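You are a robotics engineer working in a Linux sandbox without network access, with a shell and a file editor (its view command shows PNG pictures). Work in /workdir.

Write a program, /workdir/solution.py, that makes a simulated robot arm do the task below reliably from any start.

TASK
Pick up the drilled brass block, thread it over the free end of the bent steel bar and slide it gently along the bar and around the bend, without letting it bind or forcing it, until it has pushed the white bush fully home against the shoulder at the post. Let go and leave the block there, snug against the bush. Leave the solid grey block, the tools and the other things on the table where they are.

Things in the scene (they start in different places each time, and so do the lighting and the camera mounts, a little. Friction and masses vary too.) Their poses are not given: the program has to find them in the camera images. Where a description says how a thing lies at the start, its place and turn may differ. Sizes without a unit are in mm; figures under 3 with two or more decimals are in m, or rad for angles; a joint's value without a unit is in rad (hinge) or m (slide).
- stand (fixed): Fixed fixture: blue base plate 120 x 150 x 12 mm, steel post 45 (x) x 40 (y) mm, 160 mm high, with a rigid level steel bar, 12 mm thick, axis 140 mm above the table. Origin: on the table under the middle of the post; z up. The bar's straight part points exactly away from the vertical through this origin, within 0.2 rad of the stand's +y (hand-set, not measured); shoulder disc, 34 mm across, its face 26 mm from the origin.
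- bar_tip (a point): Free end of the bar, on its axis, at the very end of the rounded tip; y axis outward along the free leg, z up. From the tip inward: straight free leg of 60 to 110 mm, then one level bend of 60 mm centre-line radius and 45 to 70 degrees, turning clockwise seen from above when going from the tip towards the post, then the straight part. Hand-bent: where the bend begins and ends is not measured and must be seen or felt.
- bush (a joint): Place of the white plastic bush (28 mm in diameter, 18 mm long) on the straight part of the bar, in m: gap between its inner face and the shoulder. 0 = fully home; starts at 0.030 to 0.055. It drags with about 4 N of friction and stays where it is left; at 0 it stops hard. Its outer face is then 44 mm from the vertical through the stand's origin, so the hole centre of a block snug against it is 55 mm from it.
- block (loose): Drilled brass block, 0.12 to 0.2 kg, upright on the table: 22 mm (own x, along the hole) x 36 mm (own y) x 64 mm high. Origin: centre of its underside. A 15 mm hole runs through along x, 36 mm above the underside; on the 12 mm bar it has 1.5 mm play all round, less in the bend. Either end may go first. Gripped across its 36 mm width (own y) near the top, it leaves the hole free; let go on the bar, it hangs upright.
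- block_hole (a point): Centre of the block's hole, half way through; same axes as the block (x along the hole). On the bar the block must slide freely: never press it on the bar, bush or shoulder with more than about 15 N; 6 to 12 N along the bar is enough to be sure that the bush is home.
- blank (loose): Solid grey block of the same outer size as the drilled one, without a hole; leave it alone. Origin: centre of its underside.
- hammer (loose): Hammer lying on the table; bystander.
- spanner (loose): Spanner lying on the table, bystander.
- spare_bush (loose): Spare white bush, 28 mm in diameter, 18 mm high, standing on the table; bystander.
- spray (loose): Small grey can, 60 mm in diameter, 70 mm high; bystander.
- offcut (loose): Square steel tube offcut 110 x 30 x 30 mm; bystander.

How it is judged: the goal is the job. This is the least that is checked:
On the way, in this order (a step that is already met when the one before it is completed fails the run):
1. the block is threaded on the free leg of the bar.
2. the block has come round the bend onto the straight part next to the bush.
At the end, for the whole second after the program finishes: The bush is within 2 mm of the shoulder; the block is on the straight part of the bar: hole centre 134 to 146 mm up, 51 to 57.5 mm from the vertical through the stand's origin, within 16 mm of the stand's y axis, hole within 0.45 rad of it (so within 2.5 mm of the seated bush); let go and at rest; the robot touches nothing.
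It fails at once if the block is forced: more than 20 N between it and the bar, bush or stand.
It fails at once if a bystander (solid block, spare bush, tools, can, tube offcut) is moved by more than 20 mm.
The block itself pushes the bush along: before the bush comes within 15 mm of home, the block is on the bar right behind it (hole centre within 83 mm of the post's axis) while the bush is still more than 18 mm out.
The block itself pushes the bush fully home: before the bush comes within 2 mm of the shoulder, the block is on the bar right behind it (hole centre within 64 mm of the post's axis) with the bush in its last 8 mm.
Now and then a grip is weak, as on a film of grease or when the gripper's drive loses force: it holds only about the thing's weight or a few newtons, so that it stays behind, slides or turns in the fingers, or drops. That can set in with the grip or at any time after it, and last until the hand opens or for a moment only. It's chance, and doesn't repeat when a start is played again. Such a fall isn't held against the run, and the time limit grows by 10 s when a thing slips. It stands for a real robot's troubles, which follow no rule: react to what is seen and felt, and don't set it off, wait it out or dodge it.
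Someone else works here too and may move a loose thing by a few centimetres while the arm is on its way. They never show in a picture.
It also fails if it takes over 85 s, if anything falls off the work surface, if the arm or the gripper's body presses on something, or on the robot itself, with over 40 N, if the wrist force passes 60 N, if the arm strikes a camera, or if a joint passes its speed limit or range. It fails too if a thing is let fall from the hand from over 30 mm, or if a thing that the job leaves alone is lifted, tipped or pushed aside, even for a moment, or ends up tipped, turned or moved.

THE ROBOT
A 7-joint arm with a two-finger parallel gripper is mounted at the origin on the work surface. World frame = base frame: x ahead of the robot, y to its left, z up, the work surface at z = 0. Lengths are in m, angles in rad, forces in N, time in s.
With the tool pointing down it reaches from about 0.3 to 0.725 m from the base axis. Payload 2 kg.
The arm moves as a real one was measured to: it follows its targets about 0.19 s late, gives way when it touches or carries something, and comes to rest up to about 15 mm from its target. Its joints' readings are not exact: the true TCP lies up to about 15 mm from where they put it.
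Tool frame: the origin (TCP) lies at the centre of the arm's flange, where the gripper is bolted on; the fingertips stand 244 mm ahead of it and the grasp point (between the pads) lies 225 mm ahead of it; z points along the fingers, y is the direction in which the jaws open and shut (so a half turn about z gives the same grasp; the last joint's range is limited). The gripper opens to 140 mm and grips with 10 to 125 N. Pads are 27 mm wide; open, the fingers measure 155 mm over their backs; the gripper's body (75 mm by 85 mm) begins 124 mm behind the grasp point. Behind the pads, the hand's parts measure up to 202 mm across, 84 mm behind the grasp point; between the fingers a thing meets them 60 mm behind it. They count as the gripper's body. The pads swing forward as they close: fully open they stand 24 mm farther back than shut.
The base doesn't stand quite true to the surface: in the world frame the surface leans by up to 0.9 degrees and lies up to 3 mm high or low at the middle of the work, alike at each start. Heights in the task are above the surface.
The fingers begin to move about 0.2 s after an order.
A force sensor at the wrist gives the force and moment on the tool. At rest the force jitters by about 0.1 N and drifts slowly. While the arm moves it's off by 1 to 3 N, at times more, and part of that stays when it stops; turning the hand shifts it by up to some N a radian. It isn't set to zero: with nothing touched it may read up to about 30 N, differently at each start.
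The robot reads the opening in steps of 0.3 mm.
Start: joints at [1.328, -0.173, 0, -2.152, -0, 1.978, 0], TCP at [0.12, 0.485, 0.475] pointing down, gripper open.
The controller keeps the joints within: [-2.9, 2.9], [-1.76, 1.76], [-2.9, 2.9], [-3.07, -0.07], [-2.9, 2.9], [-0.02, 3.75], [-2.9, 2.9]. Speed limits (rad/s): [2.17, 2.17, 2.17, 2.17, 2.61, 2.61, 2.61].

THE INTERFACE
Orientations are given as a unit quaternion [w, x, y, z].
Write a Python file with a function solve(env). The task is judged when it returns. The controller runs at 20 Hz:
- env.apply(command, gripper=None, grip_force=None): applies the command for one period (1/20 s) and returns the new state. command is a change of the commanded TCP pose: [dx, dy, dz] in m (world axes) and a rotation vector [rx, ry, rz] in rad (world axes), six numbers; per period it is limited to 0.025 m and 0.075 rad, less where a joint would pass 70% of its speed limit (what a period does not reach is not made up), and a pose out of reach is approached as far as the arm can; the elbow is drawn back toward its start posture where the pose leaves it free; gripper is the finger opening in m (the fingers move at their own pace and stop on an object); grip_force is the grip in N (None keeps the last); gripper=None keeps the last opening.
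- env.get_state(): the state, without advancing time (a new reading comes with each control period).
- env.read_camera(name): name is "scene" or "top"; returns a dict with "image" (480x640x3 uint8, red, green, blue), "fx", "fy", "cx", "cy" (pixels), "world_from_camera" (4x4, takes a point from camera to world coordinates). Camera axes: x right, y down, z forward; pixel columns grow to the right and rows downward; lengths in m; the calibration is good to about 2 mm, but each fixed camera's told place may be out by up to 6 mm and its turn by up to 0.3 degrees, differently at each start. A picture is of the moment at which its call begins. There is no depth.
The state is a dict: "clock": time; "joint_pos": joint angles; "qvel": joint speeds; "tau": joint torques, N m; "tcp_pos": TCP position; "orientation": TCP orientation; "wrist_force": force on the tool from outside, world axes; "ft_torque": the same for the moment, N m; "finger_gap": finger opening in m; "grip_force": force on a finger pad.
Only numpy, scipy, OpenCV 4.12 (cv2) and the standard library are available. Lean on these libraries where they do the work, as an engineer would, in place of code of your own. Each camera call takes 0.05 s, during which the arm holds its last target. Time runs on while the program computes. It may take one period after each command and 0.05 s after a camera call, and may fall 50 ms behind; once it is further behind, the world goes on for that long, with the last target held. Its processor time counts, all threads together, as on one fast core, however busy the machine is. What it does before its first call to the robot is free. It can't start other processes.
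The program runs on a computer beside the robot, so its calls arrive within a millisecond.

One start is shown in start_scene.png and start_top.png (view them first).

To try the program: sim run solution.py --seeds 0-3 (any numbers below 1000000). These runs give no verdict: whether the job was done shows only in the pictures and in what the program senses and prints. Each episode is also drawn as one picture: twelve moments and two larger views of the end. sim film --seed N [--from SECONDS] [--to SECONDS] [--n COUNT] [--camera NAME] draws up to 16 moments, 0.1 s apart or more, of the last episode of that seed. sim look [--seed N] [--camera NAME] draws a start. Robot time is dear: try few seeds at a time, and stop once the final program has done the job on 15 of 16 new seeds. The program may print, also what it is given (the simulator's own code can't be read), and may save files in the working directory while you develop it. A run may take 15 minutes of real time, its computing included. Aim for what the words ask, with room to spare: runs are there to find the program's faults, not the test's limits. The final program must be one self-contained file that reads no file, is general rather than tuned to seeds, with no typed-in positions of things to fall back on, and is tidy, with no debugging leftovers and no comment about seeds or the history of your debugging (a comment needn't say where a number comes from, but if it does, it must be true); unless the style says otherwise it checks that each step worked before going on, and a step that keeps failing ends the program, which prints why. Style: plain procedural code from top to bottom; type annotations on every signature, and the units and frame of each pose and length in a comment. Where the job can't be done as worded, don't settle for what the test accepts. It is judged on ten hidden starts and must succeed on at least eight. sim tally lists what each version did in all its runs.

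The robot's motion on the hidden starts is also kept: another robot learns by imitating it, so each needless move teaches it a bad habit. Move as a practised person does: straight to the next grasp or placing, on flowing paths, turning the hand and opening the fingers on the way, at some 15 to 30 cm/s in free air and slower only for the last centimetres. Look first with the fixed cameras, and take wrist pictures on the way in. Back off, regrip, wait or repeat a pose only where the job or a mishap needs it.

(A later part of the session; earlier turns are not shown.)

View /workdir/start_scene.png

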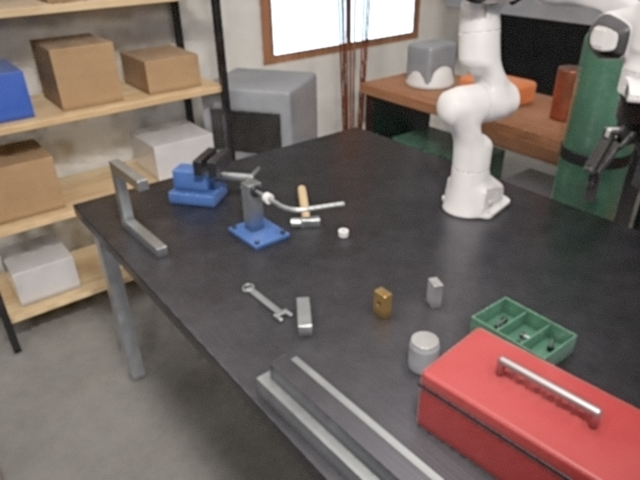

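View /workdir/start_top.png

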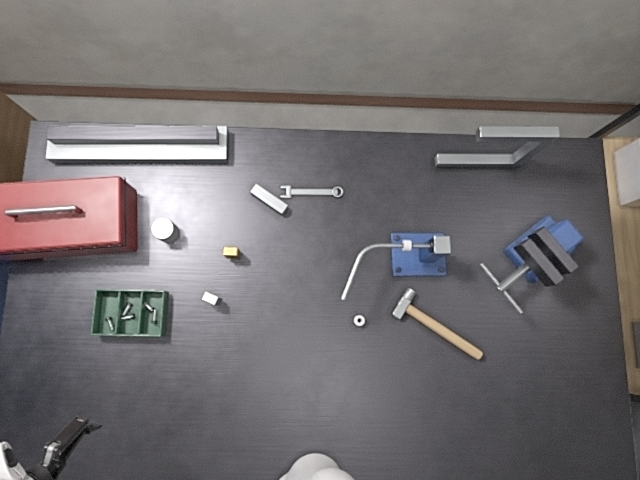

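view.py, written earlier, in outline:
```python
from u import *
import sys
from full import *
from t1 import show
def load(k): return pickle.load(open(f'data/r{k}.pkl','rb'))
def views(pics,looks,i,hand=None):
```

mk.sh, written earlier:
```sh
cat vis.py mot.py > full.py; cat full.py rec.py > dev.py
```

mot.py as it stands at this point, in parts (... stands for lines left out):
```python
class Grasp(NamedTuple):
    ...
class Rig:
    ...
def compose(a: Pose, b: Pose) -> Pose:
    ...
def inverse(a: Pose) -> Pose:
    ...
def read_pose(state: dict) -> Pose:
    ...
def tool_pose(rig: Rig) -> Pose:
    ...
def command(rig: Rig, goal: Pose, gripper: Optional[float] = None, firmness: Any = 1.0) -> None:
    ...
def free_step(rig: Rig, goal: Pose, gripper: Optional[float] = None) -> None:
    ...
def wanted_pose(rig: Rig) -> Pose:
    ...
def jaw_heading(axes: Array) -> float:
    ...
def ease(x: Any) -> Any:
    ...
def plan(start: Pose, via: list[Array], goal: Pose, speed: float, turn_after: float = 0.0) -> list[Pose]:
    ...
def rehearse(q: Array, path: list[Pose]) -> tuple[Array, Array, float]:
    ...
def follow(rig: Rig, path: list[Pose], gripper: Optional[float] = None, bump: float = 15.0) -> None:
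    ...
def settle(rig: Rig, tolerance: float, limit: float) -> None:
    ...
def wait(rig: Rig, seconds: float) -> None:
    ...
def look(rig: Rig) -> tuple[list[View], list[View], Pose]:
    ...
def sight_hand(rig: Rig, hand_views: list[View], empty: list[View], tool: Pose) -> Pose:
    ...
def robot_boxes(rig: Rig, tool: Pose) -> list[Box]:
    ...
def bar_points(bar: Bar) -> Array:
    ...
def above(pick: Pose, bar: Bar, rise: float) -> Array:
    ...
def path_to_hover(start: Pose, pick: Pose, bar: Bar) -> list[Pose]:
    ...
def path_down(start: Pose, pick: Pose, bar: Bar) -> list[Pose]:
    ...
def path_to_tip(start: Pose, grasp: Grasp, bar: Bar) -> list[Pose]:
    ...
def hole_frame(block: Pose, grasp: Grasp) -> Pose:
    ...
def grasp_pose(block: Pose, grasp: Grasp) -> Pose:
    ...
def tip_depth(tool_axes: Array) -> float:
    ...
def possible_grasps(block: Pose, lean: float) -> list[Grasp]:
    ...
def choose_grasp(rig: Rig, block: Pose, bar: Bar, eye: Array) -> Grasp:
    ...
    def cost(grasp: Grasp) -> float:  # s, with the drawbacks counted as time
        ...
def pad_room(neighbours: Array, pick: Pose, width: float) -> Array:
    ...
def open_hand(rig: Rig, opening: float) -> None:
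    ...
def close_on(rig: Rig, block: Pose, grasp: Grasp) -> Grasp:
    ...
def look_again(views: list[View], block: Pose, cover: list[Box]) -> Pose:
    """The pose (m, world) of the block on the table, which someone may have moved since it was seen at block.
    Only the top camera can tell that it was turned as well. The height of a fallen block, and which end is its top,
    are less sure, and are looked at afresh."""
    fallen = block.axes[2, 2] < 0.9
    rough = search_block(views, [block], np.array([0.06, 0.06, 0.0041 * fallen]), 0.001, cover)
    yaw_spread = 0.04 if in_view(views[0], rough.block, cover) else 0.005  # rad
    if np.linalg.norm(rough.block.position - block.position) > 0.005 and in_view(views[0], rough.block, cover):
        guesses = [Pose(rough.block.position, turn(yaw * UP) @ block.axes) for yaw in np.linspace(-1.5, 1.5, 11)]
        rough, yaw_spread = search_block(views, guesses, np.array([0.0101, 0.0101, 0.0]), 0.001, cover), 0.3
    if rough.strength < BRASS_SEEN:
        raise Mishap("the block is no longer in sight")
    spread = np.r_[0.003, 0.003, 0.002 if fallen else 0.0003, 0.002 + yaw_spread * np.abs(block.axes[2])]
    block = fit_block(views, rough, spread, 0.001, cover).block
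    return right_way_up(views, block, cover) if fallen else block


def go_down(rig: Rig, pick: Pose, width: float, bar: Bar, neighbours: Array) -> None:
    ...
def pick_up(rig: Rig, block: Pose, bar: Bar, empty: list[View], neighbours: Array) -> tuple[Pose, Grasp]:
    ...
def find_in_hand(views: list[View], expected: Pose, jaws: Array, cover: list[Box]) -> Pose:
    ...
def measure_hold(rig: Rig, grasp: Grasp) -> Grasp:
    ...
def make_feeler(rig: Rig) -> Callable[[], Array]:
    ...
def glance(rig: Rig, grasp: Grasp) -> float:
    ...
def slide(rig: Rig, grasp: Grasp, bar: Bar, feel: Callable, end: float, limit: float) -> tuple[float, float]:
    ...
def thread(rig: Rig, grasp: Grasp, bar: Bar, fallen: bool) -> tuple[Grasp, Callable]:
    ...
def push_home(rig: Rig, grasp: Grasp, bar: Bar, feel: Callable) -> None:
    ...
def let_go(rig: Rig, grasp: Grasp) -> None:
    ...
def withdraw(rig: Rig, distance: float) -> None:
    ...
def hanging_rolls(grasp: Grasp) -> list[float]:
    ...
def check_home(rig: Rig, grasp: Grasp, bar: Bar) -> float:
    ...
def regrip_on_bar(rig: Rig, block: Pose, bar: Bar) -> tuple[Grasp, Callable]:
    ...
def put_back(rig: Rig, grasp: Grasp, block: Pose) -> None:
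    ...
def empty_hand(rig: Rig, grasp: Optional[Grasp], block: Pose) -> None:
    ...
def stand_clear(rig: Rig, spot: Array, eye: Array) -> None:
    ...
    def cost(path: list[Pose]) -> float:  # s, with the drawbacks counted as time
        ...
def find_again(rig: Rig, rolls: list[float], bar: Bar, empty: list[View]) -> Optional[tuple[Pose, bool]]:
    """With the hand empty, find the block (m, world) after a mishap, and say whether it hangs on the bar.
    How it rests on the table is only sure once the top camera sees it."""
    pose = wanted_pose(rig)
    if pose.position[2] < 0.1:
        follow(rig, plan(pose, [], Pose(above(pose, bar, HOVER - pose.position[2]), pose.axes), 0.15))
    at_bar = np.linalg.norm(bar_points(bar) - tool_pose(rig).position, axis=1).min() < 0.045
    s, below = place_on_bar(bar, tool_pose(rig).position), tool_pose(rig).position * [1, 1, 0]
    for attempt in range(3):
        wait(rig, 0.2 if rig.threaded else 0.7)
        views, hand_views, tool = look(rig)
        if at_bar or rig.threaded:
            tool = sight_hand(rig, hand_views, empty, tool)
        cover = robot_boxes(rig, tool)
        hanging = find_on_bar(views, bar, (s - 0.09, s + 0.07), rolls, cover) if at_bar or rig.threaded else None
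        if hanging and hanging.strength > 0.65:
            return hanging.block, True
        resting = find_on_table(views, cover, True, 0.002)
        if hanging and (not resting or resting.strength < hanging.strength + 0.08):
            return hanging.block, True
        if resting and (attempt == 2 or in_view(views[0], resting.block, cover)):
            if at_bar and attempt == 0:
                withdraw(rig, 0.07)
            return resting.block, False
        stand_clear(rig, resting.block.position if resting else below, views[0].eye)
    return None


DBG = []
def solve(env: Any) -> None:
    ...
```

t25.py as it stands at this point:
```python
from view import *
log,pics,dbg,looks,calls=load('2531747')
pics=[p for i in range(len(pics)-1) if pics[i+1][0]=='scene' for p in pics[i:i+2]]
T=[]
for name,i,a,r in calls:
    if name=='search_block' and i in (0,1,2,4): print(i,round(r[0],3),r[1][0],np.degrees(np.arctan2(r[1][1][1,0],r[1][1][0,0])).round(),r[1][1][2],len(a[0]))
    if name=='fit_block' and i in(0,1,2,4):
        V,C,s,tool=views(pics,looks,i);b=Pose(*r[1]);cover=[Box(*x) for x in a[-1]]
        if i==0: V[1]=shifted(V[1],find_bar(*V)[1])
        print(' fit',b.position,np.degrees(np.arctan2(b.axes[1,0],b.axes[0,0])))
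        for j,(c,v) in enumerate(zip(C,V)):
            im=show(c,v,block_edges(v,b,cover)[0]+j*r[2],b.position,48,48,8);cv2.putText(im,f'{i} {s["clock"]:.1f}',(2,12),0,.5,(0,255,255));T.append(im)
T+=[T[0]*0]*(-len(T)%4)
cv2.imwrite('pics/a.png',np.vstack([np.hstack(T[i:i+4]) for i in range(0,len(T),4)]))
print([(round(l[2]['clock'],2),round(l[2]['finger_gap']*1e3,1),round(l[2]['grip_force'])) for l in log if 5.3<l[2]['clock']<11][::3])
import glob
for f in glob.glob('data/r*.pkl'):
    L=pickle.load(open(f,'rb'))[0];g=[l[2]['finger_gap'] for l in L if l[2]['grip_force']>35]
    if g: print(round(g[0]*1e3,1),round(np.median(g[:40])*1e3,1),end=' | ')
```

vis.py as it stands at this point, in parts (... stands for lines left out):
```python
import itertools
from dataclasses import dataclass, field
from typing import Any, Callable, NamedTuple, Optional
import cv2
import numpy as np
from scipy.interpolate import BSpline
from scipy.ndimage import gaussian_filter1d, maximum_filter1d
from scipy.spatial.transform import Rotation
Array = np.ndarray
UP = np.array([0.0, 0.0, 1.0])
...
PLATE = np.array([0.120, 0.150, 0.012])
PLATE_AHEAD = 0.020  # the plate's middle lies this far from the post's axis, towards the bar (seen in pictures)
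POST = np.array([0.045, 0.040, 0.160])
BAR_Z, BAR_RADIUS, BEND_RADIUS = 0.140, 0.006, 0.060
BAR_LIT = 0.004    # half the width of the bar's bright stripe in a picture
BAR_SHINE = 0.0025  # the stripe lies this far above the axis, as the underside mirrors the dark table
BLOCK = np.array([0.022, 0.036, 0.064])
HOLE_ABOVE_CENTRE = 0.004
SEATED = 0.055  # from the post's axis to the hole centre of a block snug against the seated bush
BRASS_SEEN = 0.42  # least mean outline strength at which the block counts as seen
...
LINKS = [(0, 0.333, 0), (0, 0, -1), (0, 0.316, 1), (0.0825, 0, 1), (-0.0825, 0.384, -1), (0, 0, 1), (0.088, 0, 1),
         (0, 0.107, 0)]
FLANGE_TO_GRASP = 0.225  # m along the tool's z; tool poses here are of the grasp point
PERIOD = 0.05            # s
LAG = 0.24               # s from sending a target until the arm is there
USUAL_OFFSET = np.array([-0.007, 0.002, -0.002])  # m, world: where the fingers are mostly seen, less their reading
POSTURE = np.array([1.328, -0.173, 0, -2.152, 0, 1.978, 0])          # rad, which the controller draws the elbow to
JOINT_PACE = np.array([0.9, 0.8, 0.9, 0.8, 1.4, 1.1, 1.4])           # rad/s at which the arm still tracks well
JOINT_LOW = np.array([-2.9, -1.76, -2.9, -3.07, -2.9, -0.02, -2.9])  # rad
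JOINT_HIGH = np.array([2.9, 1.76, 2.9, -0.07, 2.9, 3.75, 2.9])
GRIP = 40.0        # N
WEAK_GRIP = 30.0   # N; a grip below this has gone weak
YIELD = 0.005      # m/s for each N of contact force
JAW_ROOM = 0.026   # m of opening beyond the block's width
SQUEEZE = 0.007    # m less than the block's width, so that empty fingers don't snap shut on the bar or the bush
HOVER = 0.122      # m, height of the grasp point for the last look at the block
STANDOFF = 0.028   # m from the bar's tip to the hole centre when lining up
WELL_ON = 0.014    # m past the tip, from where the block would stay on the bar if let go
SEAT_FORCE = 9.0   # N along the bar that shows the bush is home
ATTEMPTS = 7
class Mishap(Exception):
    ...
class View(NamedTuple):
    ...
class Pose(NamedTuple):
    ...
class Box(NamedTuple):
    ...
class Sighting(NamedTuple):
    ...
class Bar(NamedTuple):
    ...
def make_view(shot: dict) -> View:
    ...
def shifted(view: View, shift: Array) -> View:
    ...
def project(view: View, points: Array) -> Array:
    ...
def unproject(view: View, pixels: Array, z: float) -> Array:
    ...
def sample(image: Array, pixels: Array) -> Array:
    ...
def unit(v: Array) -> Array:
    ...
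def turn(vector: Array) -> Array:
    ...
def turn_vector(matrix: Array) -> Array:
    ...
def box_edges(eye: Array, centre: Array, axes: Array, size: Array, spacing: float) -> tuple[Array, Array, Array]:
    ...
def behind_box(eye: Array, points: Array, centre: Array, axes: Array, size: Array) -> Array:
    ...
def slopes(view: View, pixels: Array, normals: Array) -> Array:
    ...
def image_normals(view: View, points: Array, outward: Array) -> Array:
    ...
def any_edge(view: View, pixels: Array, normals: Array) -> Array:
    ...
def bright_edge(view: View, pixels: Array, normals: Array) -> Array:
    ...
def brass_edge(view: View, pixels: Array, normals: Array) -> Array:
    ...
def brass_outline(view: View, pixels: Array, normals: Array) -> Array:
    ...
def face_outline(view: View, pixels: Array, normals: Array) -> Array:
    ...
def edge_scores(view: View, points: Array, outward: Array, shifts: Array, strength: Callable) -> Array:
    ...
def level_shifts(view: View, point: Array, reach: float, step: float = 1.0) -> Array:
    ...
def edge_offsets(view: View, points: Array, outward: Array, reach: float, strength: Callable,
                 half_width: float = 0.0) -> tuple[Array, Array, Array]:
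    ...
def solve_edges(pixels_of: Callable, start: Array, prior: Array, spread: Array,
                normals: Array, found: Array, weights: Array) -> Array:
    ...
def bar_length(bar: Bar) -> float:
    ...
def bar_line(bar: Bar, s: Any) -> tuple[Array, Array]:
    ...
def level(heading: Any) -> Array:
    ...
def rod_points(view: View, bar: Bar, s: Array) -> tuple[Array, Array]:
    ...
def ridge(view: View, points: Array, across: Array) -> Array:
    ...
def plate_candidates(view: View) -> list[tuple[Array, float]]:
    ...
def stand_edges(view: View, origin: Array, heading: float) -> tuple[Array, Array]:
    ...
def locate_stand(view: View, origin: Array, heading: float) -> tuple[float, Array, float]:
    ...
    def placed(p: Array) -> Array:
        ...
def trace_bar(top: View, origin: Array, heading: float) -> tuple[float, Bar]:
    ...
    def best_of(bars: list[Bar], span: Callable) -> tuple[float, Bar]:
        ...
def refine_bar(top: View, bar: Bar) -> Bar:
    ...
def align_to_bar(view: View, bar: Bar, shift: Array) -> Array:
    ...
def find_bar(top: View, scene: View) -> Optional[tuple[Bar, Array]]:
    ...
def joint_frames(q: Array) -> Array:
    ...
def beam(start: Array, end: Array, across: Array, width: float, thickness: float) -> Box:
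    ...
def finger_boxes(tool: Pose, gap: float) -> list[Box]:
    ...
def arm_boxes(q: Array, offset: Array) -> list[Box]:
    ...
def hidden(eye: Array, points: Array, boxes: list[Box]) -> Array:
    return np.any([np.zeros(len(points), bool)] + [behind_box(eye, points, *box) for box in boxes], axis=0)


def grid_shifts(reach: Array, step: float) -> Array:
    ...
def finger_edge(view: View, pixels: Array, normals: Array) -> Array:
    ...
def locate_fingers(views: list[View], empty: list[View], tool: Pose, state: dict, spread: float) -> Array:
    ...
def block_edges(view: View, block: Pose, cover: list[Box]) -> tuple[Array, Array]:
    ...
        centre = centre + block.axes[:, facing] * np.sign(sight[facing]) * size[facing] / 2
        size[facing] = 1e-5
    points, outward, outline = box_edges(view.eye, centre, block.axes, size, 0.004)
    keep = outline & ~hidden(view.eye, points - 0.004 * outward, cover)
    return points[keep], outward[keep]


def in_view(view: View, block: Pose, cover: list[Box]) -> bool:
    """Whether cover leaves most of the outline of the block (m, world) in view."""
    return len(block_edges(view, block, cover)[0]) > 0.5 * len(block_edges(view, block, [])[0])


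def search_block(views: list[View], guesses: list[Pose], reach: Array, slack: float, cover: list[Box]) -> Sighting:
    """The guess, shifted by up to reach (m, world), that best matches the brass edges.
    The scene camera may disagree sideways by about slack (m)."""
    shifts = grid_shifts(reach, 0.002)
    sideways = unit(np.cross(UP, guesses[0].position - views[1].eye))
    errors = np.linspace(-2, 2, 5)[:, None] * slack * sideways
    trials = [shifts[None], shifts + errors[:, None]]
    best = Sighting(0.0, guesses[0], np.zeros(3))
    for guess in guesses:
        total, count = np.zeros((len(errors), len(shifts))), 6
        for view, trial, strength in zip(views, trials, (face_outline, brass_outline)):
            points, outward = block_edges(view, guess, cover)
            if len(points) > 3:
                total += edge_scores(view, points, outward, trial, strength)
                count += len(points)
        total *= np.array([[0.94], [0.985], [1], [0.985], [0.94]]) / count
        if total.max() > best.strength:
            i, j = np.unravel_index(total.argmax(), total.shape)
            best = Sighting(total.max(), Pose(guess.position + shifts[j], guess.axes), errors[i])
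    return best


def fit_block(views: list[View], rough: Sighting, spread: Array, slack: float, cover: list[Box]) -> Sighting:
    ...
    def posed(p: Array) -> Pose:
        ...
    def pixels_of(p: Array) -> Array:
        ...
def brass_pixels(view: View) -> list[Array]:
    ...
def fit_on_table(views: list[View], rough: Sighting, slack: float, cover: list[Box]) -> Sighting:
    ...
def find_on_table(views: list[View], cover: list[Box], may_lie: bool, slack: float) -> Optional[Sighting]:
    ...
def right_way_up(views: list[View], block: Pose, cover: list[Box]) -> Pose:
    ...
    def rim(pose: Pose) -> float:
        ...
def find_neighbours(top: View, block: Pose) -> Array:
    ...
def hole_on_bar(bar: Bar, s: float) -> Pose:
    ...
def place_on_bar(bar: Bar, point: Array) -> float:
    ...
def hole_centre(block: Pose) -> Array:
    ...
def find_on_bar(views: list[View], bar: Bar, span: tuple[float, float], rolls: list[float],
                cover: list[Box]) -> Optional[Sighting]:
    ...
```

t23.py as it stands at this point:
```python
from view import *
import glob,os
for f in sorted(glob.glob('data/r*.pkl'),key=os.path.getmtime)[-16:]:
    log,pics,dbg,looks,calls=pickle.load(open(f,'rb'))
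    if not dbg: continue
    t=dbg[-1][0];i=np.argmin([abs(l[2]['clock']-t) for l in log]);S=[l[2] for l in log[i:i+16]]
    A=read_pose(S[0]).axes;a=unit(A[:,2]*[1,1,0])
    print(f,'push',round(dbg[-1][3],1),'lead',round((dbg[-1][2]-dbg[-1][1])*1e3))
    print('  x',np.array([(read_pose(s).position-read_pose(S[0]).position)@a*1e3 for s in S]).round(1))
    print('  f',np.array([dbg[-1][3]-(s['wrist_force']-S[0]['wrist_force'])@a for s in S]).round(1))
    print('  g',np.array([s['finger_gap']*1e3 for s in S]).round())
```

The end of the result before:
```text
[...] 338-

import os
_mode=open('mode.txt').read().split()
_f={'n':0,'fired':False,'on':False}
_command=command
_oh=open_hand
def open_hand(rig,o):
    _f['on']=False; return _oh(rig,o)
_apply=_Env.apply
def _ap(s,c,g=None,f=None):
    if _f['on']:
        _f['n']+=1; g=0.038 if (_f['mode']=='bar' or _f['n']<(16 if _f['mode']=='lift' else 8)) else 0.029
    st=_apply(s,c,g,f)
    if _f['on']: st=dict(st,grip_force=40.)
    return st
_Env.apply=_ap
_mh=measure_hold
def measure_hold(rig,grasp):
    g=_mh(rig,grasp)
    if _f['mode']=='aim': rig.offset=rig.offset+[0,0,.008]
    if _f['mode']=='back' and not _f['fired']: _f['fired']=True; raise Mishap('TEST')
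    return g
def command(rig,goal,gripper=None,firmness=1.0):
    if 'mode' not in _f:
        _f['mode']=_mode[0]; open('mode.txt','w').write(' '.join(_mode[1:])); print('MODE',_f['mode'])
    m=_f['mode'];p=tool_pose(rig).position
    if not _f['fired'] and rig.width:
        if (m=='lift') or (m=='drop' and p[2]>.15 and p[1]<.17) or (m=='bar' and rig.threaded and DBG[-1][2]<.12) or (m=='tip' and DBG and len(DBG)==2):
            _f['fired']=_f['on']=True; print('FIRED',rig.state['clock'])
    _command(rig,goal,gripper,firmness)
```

```bash
cd /workdir && python3 - <<'EOF'
s=open('mot.py').read()
a="""    yaw_spread = 0.04 if in_view(views[0], rough.block, cover) else 0.005  # rad
    if np.linalg.norm(rough.block.position - block.position) > 0.005 and in_view(views[0], rough.block, cover):
"""
b="""    from_above = in_view(views[0], rough.block, cover)
    yaw_spread = 0.04 if from_above else 0.005  # rad
    if from_above and np.linalg.norm(rough.block.position - block.position) > 0.005:
"""
assert a in s
open('mot.py','w').write(s.replace(a,b))
EOF
sh mk.sh; python3 tidy.py; sim run dev.py --seeds 123 | grep -v glance; sim tally | tail -2
cat dev.py fault.py > dev2.py; echo "tip" > mode.txt; sim run dev2.py --seeds 123 | grep -v glance;  sim tally | tail -2
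```

```text
seed 123: ran (20.47 s, 0.27 s of it while the program computed)
  peaks (forces smoothed over 0.04 s; joint_speed as a share of its limit): {'wrist_N': 8.68, 'joint_speed': 0.53}; upsets: ['block was moved 18 mm at 1.9 s']
  printed:
    key 2531747
    [ 0.579 -0.212  1.409  0.156  0.912  0.103] [0.584 0.255 0.032] [-3.564  3.875 -2.   ]
    hover [-4.666  2.537 -3.812] [0.6   0.248 0.032] [16.262 -7.043  0.008]
    inhand 0.7761864163982334 0.6500311119773171
    held [1.979 2.532 2.209] [ 0.03   0.388 -0.255]
    thread 10.3167 -14.52158610477694 0.740561348552015
    home 17.7667 50.4 8.835522584383419
    gap 1.4000000000000055 0.8041938145955404 0.1379241999702341
    Done: the bush stopped hard, and the block is seen +1.4 mm from its home.
    weak at [5.617 5.617] 18.587625324726105 1 gaps [(3.0, 0.15), (8.2, 0.15), (12.0, 0.1), (12.4, 0.1), (13.1, 0.1), (13.6, 0.1), (14.0, 0.1), (14.4, 0.1), (14.8, 0.1), (15.6, 0.1), (16.3, 0.1)]
seed 123 drawn, picture: /workdir/pics/film_96_123.png
1 run
version 18, dev.py: 1 runs, on seeds 123; peak wrist force 9 N, highest fall 0 mm, largest shift of a thing to be left alone 0 mm
The program as it stands hasn't run.
seed 123: ran (33.32 s, 0.62 s of it while the program computed)
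  peaks (forces smoothed over 0.04 s; joint_speed as a share of its limit): {'wrist_N': 9.07, 'joint_speed': 0.53}; upsets: ['block was moved 18 mm at 1.9 s']
  printed:
    key 2531747
    [ 0.579 -0.212  1.409  0.156  0.912  0.103] [0.584 0.255 0.032] [-3.564  3.875 -2.   ]
    MODE tip
    hover [-4.575  2.672 -4.151] [0.6   0.248 0.032] [16.145 -7.021  0.008]
    inhand 0.7752728895707565 0.647140602458607
    held [2.162 2.498 1.863] [ 0.029  0.31  -0.252]
    FIRED 8.8583
    At 9.5 s the block slipped out of the fingers.
    found [0.463 0.038 0.022] [0. 1. 0.] False
    hover [-3.278  3.926  0.499] [0.462 0.037 0.021] [-0.875 -0.89  -0.47 ]
    inhand 0.745370477437973 0.7709493222443954
    held [ 0.751  1.822 -5.107] [-0.039  0.409 -0.269]
    thread 17.825 9.07841389522307 5.692076081048229
    inhand 0.7411678130166572 0.7779340329377548
    held [-1.009  1.586 -0.875] [-0.02   0.457  0.088]
    thread 20.925 -14.321586104776962 -0.10427142101740929
    home 28.475 52.8 8.397898273104602
    gap 2.0000000000000018 0.7897374583225624 0.13837957083007751
    Done: the bush stopped hard, and the block is seen +2.0 mm from its home.
    weak at [5.608 9.658] 0.0 6 gaps [(3.0, 0.15), (8.2, 0.15), (10.5, 0.37), (12.5, 0.15), (16.0, 0.15), (18.6, 0.15), (22.5, 0.1), (22.9, 0.1), (23.5, 0.1), (24.3, 0.1), (24.6, 0.1), (25.0, 0.1), (25.3, 0.1), (25.9, 0.1), (26.5, 0.1)]
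seed 123 drawn, picture: /workdir/pics/film_97_123.png
1 run
version 19, dev2.py: 1 runs, on seeds 123; peak wrist force 9 N, highest fall 66 mm, largest shift of a thing to be left alone 0 mm
The program as it stands hasn't run.
```

```bash
cd /workdir && echo "lift" > mode.txt; sim run dev2.py --seeds 123 | grep -v glance;  sim tally | tail -2; sim film --seed 123 --from 5 --to 14 --n 16 --camera top
```

```text
seed 123: ran (25.89 s, 0.39 s of it while the program computed)
  peaks (forces smoothed over 0.04 s; joint_speed as a share of its limit): {'wrist_N': 8.65, 'joint_speed': 0.52}; upsets: ['block was moved 18 mm at 1.9 s']
  printed:
    key 2531747
    [ 0.579 -0.212  1.409  0.156  0.912  0.103] [0.584 0.255 0.032] [-3.564  3.875 -2.   ]
    MODE lift
    hover [-4.583  2.661 -4.327] [0.6   0.248 0.032] [15.943 -6.85   0.01 ]
    FIRED 5.675
    At 6.7 s the block slipped out of the fingers.
    found [0.606 0.254 0.038] [-0.  0.  1.] False
    hover [-3.666  3.651 -3.702] [0.606 0.254 0.038] [-0.346  0.127 -0.022]
    inhand 0.7735083533115075 0.5977887337296097
    held [-1.55   4.036 -4.471] [-0.04  -0.094 -0.031]
    thread 16.0917 -16.32158610477691 -0.35056666526466235
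    home 23.1917 51.00000000000001 8.608108958308529
    gap 1.4000000000000055 0.8207995657827339 0.13812790628702815
    Done: the bush stopped hard, and the block is seen +1.4 mm from its home.
    weak at [5.625 6.875] 0.0 6 gaps [(3.0, 0.15), (7.7, 0.27), (8.6, 0.15), (13.9, 0.15), (17.6, 0.1), (18.0, 0.1), (18.6, 0.1), (19.2, 0.1), (19.6, 0.1), (20.0, 0.1), (20.3, 0.1), (21.0, 0.1), (21.6, 0.1)]
seed 123 drawn, picture: /workdir/pics/film_98_123.png
1 run
version 19, dev2.py: 2 runs, on seeds 123; peak wrist force 9 N, highest fall 66 mm, largest shift of a thing to be left alone 0 mm
The program as it stands hasn't run.
picture: /workdir/pics/part_6_123.png
```

```bash
cd /workdir && sed -e 's/i in (0,1,2,4)/i in (0,1,2,3)/; s/i in(0,1,2,4)/i in(1,2,3,4)/; /^print(\[/,$d' t25.py | sed "s/print(' fit',/print(' fit',len(block_edges(V[0],b,cover)[0]),len(block_edges(V[0],b,[])[0]),/" > t27.py; python3 t27.py
```

View /workdir/pics/a.png

```text
0 0.794 [0.584 0.254 0.032] 18.0 [0. 0. 1.] 10
0 0.795 [0.583 0.256 0.032] 18.0 [0. 0. 1.] 10
1 0.81 [0.6   0.249 0.032] 23.0 [-0.  0.  1.] 1
 fit 0 34 [0.6   0.248 0.032] 22.848049740673293
2 0.758 [0.606 0.256 0.038] 18.0 [0. 0. 1.] 30
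 fit 20 34 [0.606 0.254 0.038] 21.72950172165534
3 0.812 [0.604 0.254 0.038] 22.0 [-0.  0.  1.] 1
 fit 0 34 [0.606 0.254 0.038] 21.734911744795507
 fit 30 34 [0.492 0.091 0.134] -47.3436342603555
```

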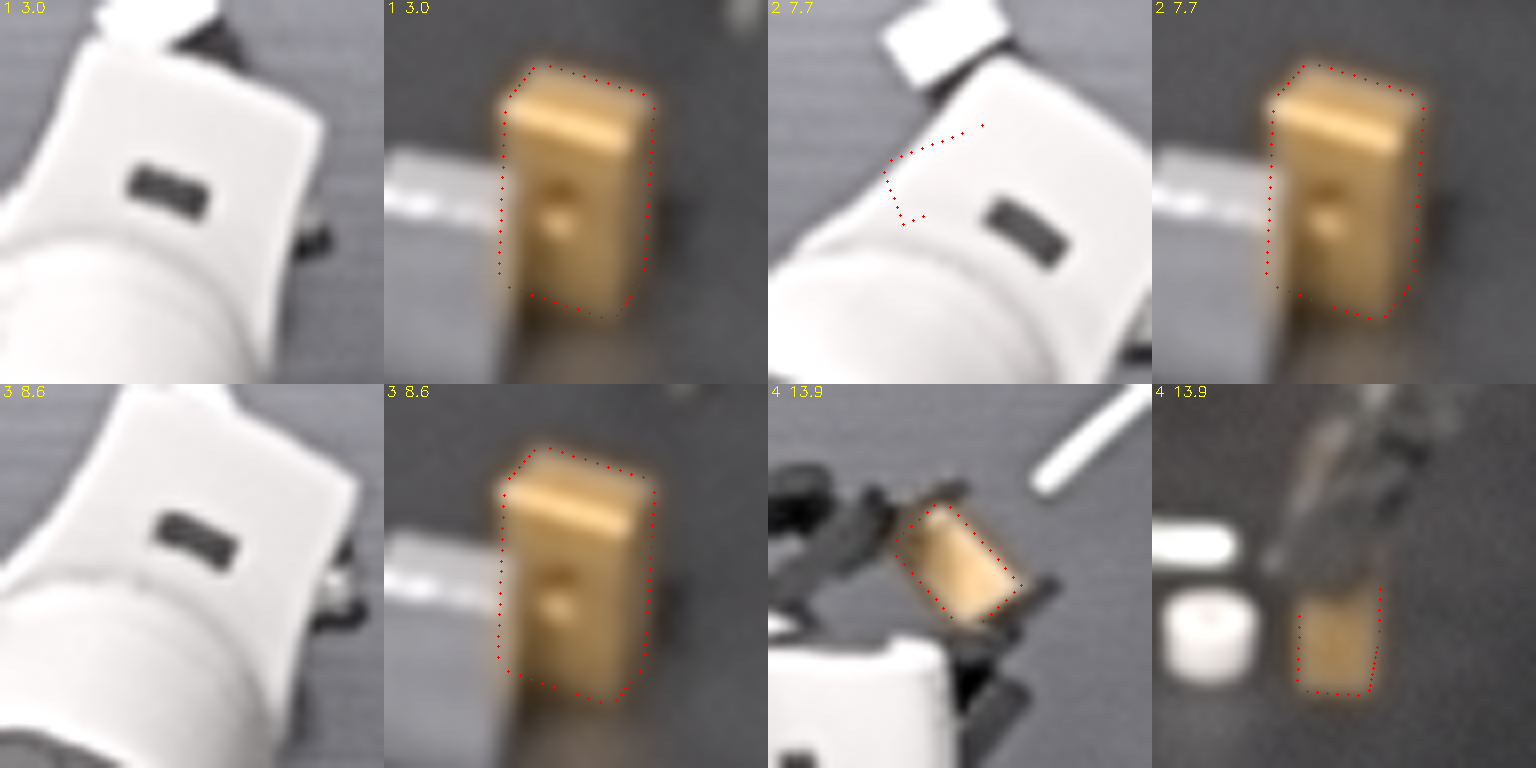

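```bash
cd /workdir && python3 - <<'EOF'
s=open('vis.py').read()
a=s.index('def in_view(');b=s.index('def search_block(')
s=s[:a]+'''def in_view(view: View, block: Pose) -> bool:
    """Whether the picture shows brass over most of the place where the block (m, world) is."""
    inside = block.position + (grid_shifts(np.full(3, 0.31), 0.15) * BLOCK) @ block.axes.T
    brightness, yellowness = sample(view.image, project(view, inside)).T
    return bool(np.mean(yellowness > 0.1 * (brightness + 30)) > 0.6)


'''+s[b:]
s=s.replace("[np.zeros(len(points), bool)] + ","")
open('vis.py','w').write(s)
s=open('mot.py').read().replace("in_view(views[0], rough.block, cover)","in_view(views[0], rough.block)").replace("in_view(views[0], resting.block, cover)","in_view(views[0], resting.block)")
open('mot.py','w').write(s)
EOF
sh mk.sh; python3 tidy.py; cat > t28.py <<'EOF'
from view import *
import glob
def frac(view,block):
    inside = block.position + (grid_shifts(np.full(3, 0.31), 0.15) * BLOCK) @ block.axes.T
    b, y = sample(view.image, project(view, inside)).T
    return round(float(np.mean(y > 0.1 * (b + 30))),2)
for f in sorted(glob.glob('data/r*.pkl')):
    try:
        log,pics,dbg,looks,calls=pickle.load(open(f,'rb'))
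        pics=[p for i in range(len(pics)-1) if pics[i+1][0]=='scene' for p in pics[i:i+2]]
        c=[c for c in calls if c[0]=='fit_block' and c[3][1][0][2]<.06]
        print(f[5:],[(frac(make_view(pics[2*x[1]][2]),Pose(*x[3][1])),len(block_edges(make_view(pics[2*x[1]][2]),Pose(*x[3][1]),[Box(*b) for b in x[2][-1]])[0])) for x in c])
    except Exception as e: continue
EOF
python3 t28.py; cat dev.py fault.py > dev2.py;  echo "lift" > mode.txt; sim run dev2.py --seeds 123 | grep -v glance;  sim tally | tail -2; sim film --seed 123 --from 5 --to 14 --n 16 --camera top
```

```text
r1025223.pkl [(1.0, 34), (0.0, 29)]
r1092021.pkl [(1.0, 34), (0.99, 34)]
r119018.pkl [(1.0, 34), (0.96, 30), (1.0, 34), (0.73, 18)]
r1452100.pkl [(1.0, 34), (1.0, 27)]
r1555666.pkl [(1.0, 34), (1.0, 34)]
r1645317.pkl [(1.0, 34), (1.0, 34)]
r1828549.pkl [(1.0, 34), (1.0, 34)]
r1897811.pkl [(1.0, 34), (0.0, 10), (0.0, 0), (0.0, 0)]
r207390.pkl [(1.0, 34), (0.79, 19), (0.84, 17)]
r2531747.pkl [(0.93, 34), (0.0, 0), (0.0, 20), (0.0, 0)]
r269605.pkl [(1.0, 34), (0.53, 27), (0.02, 16), (0.0, 48)]
r29338.pkl [(1.0, 34), (0.99, 34)]
r317713.pkl [(1.0, 34), (0.89, 26)]
r318706.pkl [(1.0, 34), (1.0, 34)]
r353926.pkl [(0.89, 34), (0.82, 1)]
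r391059.pkl [(1.0, 34), (1.0, 34)]
r470587.pkl [(1.0, 34), (1.0, 32)]
r54465.pkl [(1.0, 34), (1.0, 34), (0.9, 18)]
r575027.pkl [(1.0, 34), (1.0, 32)]
r593001.pkl [(1.0, 34), (0.0, 0)]
r601313.pkl [(0.99, 34), (0.92, 28), (0.11, 30), (1.0, 36)]
r647790.pkl [(1.0, 34), (0.0, 0)]
r659980.pkl [(1.0, 34), (0.49, 15), (0.54, 19)]
r661337.pkl [(0.99, 34), (0.55, 18)]
r726815.pkl [(1.0, 34), (1.0, 26)]
r728307.pkl [(1.0, 34), (0.98, 34)]
r778724.pkl [(0.98, 34), (1.0, 30)]
r790673.pkl [(1.0, 34), (0.9, 29), (0.75, 54), (0.72, 54)]
r802009.pkl [(1.0, 34), (0.61, 20), (0.01, 10), (1.0, 48)]
r900821.pkl [(0.96, 34), (0.0, 0)]
r902439.pkl [(1.0, 34), (1.0, 34)]
seed 123: ran (28.57 s, 0.57 s of it while the program computed)
  peaks (forces smoothed over 0.04 s; joint_speed as a share of its limit): {'wrist_N': 8.85, 'joint_speed': 0.52}; upsets: ['block was moved 18 mm at 1.9 s']
  printed:
    key 2531747
    [ 0.579 -0.212  1.409  0.156  0.912  0.103] [0.584 0.255 0.032] [-3.564  3.875 -2.   ]
    MODE lift
    hover [-4.575  2.672 -4.151] [0.6   0.248 0.032] [16.145 -7.021  0.008]
    FIRED 5.6583
    At 6.7 s the block slipped out of the fingers.
    found [0.601 0.248 0.033] [-0.  0.  1.] False
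    hover [-5.346  2.037 -5.295] [0.601 0.248 0.033] [-0.249 -0.164 -0.016]
    inhand 0.7713157534599304 0.6465599375111716
    held [2.313 4.317 0.192] [-0.053  0.023 -0.056]
    thread 18.425 -15.52158610477694 0.3652773171028302
    home 25.875 49.60000000000001 8.83400806976882
    gap 2.3999999999999995 0.8100171182669845 0.13811404829806462
    Done: the bush stopped hard, and the block is seen +2.4 mm from its home.
    weak at [ 5.608 13.775] 0.0 7 gaps [(3.0, 0.15), (7.7, 0.23), (9.6, 0.38), (11.1, 0.15), (16.2, 0.15), (20.1, 0.1), (20.5, 0.1), (21.1, 0.1), (21.6, 0.1), (22.0, 0.1), (22.4, 0.1), (22.7, 0.1), (23.5, 0.1), (24.2, 0.1)]
seed 123 drawn, picture: /workdir/pics/film_99_123.png
1 run
version 20, dev2.py: 1 runs, on seeds 123; peak wrist force 9 N, highest fall 0 mm, largest shift of a thing to be left alone 0 mm
The program as it stands hasn't run.
picture: /workdir/pics/part_7_123.png
```

View /workdir/pics/part_7_123.png

```bash
cd /workdir && sim run solution.py --seeds 128-135 | grep -v drawn; sim tally | tail -1
```

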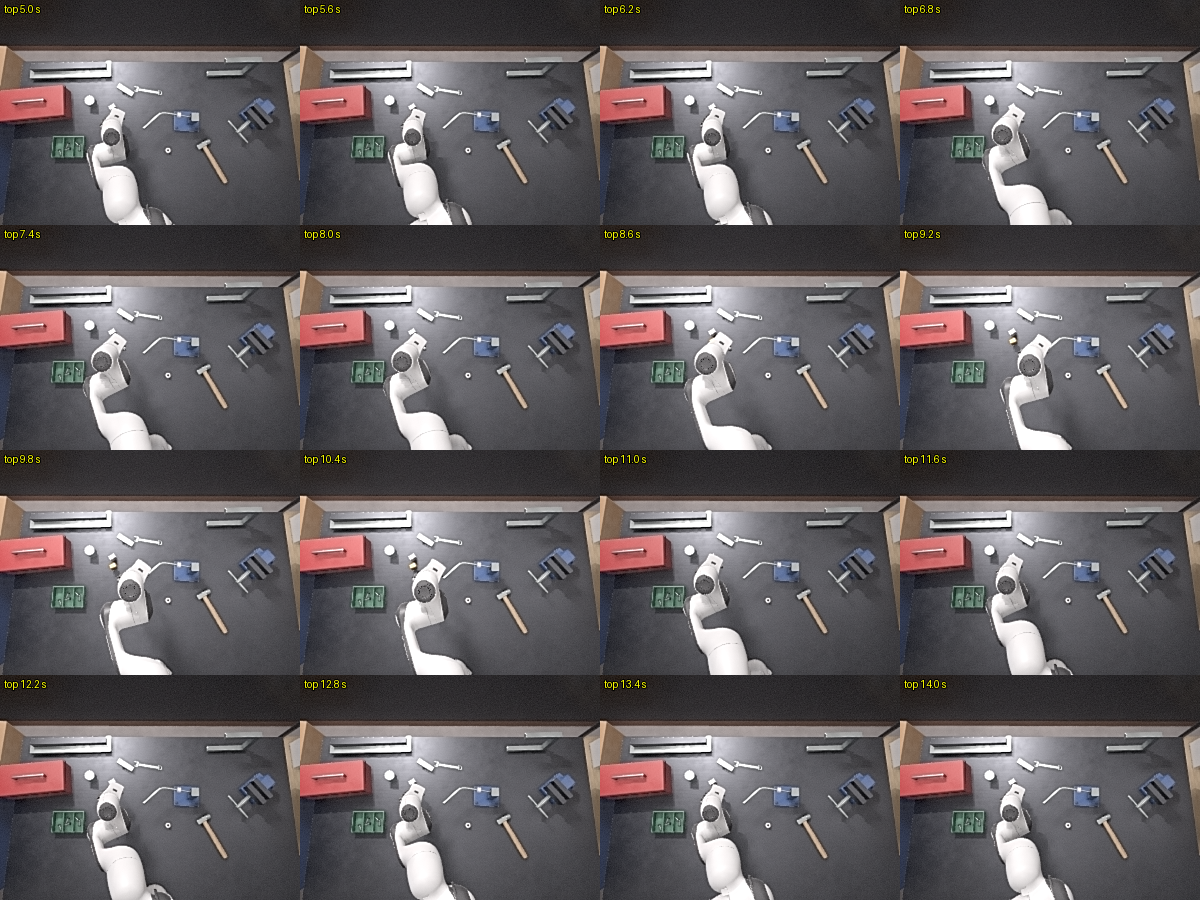

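```text
seed 128: ran (19.27 s, 0.27 s of it while the program computed)
  peaks (forces smoothed over 0.04 s; joint_speed as a share of its limit): {'wrist_N': 8.37, 'joint_speed': 0.54}
  printed:
    Done: the bush stopped hard, and the block is seen -0.4 mm from its home.
seed 129: ran (27.29 s, 0.59 s of it while the program computed)
  peaks (forces smoothed over 0.04 s; joint_speed as a share of its limit): {'wrist_N': 8.98, 'joint_speed': 0.41}
  printed:
    At 5.2 s the block sits askew in the fingers.
    Done: the bush stopped hard, and the block is seen +0.8 mm from its home.
seed 130: ran (19.02 s, 0.27 s of it while the program computed)
  peaks (forces smoothed over 0.04 s; joint_speed as a share of its limit): {'wrist_N': 8.73, 'joint_speed': 0.52}; upsets: ['block was moved 34 mm at 2.1 s']
  printed:
    Done: the bush stopped hard, and the block is seen +0.2 mm from its home.
seed 131: ran (19.62 s, 0.27 s of it while the program computed)
  peaks (forces smoothed over 0.04 s; joint_speed as a share of its limit): {'wrist_N': 8.11, 'joint_speed': 0.39}
  printed:
    Done: the bush stopped hard, and the block is seen +0.8 mm from its home.
seed 132: ran (19.79 s, 0.34 s of it while the program computed)
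  peaks (forces smoothed over 0.04 s; joint_speed as a share of its limit): {'wrist_N': 8.93, 'joint_speed': 0.51}
  printed:
    Done: the bush stopped hard, and the block is seen +0.6 mm from its home.
seed 133: ran (19.35 s, 0.3 s of it while the program computed)
  peaks (forces smoothed over 0.04 s; joint_speed as a share of its limit): {'wrist_N': 8.59, 'joint_speed': 0.53}; upsets: ['block was moved 21 mm at 1.8 s']
  printed:
    Done: the bush stopped hard, and the block is seen +0.2 mm from its home.
seed 134: ran (19.77 s, 0.27 s of it while the program computed)
  peaks (forces smoothed over 0.04 s; joint_speed as a share of its limit): {'wrist_N': 8.64, 'joint_speed': 0.41}; upsets: ['block was moved 31 mm at 2.6 s']
  printed:
    Done: the bush stopped hard, and the block is seen +1.4 mm from its home.
seed 135: ran (18.5 s, 0.25 s of it while the program computed)
  peaks (forces smoothed over 0.04 s; joint_speed as a share of its limit): {'wrist_N': 7.73, 'joint_speed': 0.54}
  printed:
    Done: the bush stopped hard, and the block is seen +0.2 mm from its home.
8 run
version 21, solution.py as it stands: 8 runs, on seeds 128-135; peak wrist force 9 N, highest fall 0 mm, largest shift of a thing to be left alone 0 mm
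```

```bash
cd /workdir && sim run dev.py --seeds 129 | grep -v glance | tee o.txt; k=$(grep -o 'key [0-9]*' o.txt | cut -d' ' -f2); sed -e "s/2531747/$k/; s/i in (0,1,2,4)/i in (0,1,2,3)/; s/i in(0,1,2,4)/i in(0,1,2,3,4)/; /^import glob/,\$d; s/5.3<l\[2\]\['clock'\]<11\]\[::3\]/4.7<l[2]['clock']<5.6]/" t25.py > t27.py; python3 t27.py
```

View /workdir/pics/a.png

```text
seed 129: ran (52.78 s, 2.27 s of it while the program computed)
  peaks (forces smoothed over 0.04 s; joint_speed as a share of its limit): {'wrist_N': 3.21, 'joint_speed': 0.41}
  printed:
    key 21834
    [ 0.576 -0.127  1.731  0.151  0.941  0.106] [0.573 0.391 0.032] [-7.006  5.572 -2.   ]
    hover [-13.142   3.756  -3.658] [0.574 0.392 0.032] [ 1.06   0.76  -0.031]
    At 5.2 s the block sits askew in the fingers.
    found [0.575 0.394 0.032] [ 0. -0.  1.] False
    hover [-12.716   3.606  -3.747] [0.575 0.394 0.032] [0.435 0.414 0.02 ]
    At 13.1 s the block sits askew in the fingers.
    found [0.576 0.396 0.032] [ 0. -0.  1.] False
    hover [-12.96    3.34   -3.663] [0.577 0.397 0.032] [ 1.54   0.398 -0.018]
    At 20.7 s the block sits askew in the fingers.
    found [0.578 0.401 0.032] [-0. -0.  1.] False
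    hover [-11.874   3.429  -3.972] [0.579 0.4   0.032] [ 1.074 -1.108  0.001]
    At 28.9 s the block sits askew in the fingers.
    found [0.581 0.402 0.032] [ 0. -0.  1.] False
    hover [-12.242   3.407  -4.241] [0.581 0.403 0.032] [0.133 0.706 0.001]
    At 36.6 s the block sits askew in the fingers.
    found [0.584 0.405 0.032] [-0. -0.  1.] False
    hover [-12.644   3.189  -5.091] [0.583 0.406 0.032] [-0.258  1.209 -0.02 ]
    At 44.4 s the block sits askew in the fingers.
    found [0.584 0.409 0.032] [-0. -0.  1.] False
    hover [-12.09    3.095  -6.752] [0.585 0.409 0.032] [ 0.849 -0.137  0.   ]
    At 51.5 s the block sits askew in the fingers.
    Stopped: 7 attempts ended in the mishaps above.
    weak at None  0 gaps [(2.6, 0.15), (6.8, 0.26), (9.0, 0.39), (10.4, 0.15), (14.8, 0.25), (16.8, 0.38), (18.3, 0.15), (22.4, 0.25), (24.5, 0.4), (26.0, 0.15), (30.6, 0.26), (32.7, 0.4), (34.2, 0.15), (38.3, 0.25), (40.4, 0.4), (42.0, 0.15), (46.1, 0.25), (47.9, 0.38), (49.1, 0.15)]
seed 129 drawn, picture: /workdir/pics/film_108_129.png
1 run
0 0.841 [0.574 0.389 0.032] 162.0 [0. 0. 1.] 10
0 0.87 [0.574 0.39  0.034] 162.0 [0. 0. 1.] 10
 fit [0.573 0.391 0.032] 161.58351356609742
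1 0.84 [0.573 0.391 0.032] 162.0 [-0.  0.  1.] 1
 fit [0.574 0.392 0.032] 161.72375534307915
2 0.912 [0.575 0.394 0.034] 162.0 [0. 0. 1.] 30
 fit [0.576 0.395 0.033] 162.81288427304926
3 0.84 [0.574 0.394 0.034] 162.0 [0. 0. 1.] 30
3 0.865 [0.575 0.394 0.034] 162.0 [0. 0. 1.] 30
 fit [0.575 0.394 0.032] 162.21939849011545
 fit [0.575 0.394 0.032] 162.22445700142083
[(4.75, 54.0, 0), (4.8, 54.0, 0), (4.85, 54.0, 0), (4.9, 54.0, 0), (4.95, 54.0, 0), (5.0, 54.0, 0), (5.05, 48.3, 0), (5.1, 42.3, 0), (5.15, 39.2, 39), (5.2, 39.2, 40), (5.25, 39.2, 40), (5.3, 39.2, 40), (5.35, 39.2, 40), (5.4, 49.3, 0), (5.45, 53.7, 0), (5.5, 54.0, 0), (5.55, 54.0, 0)]
```

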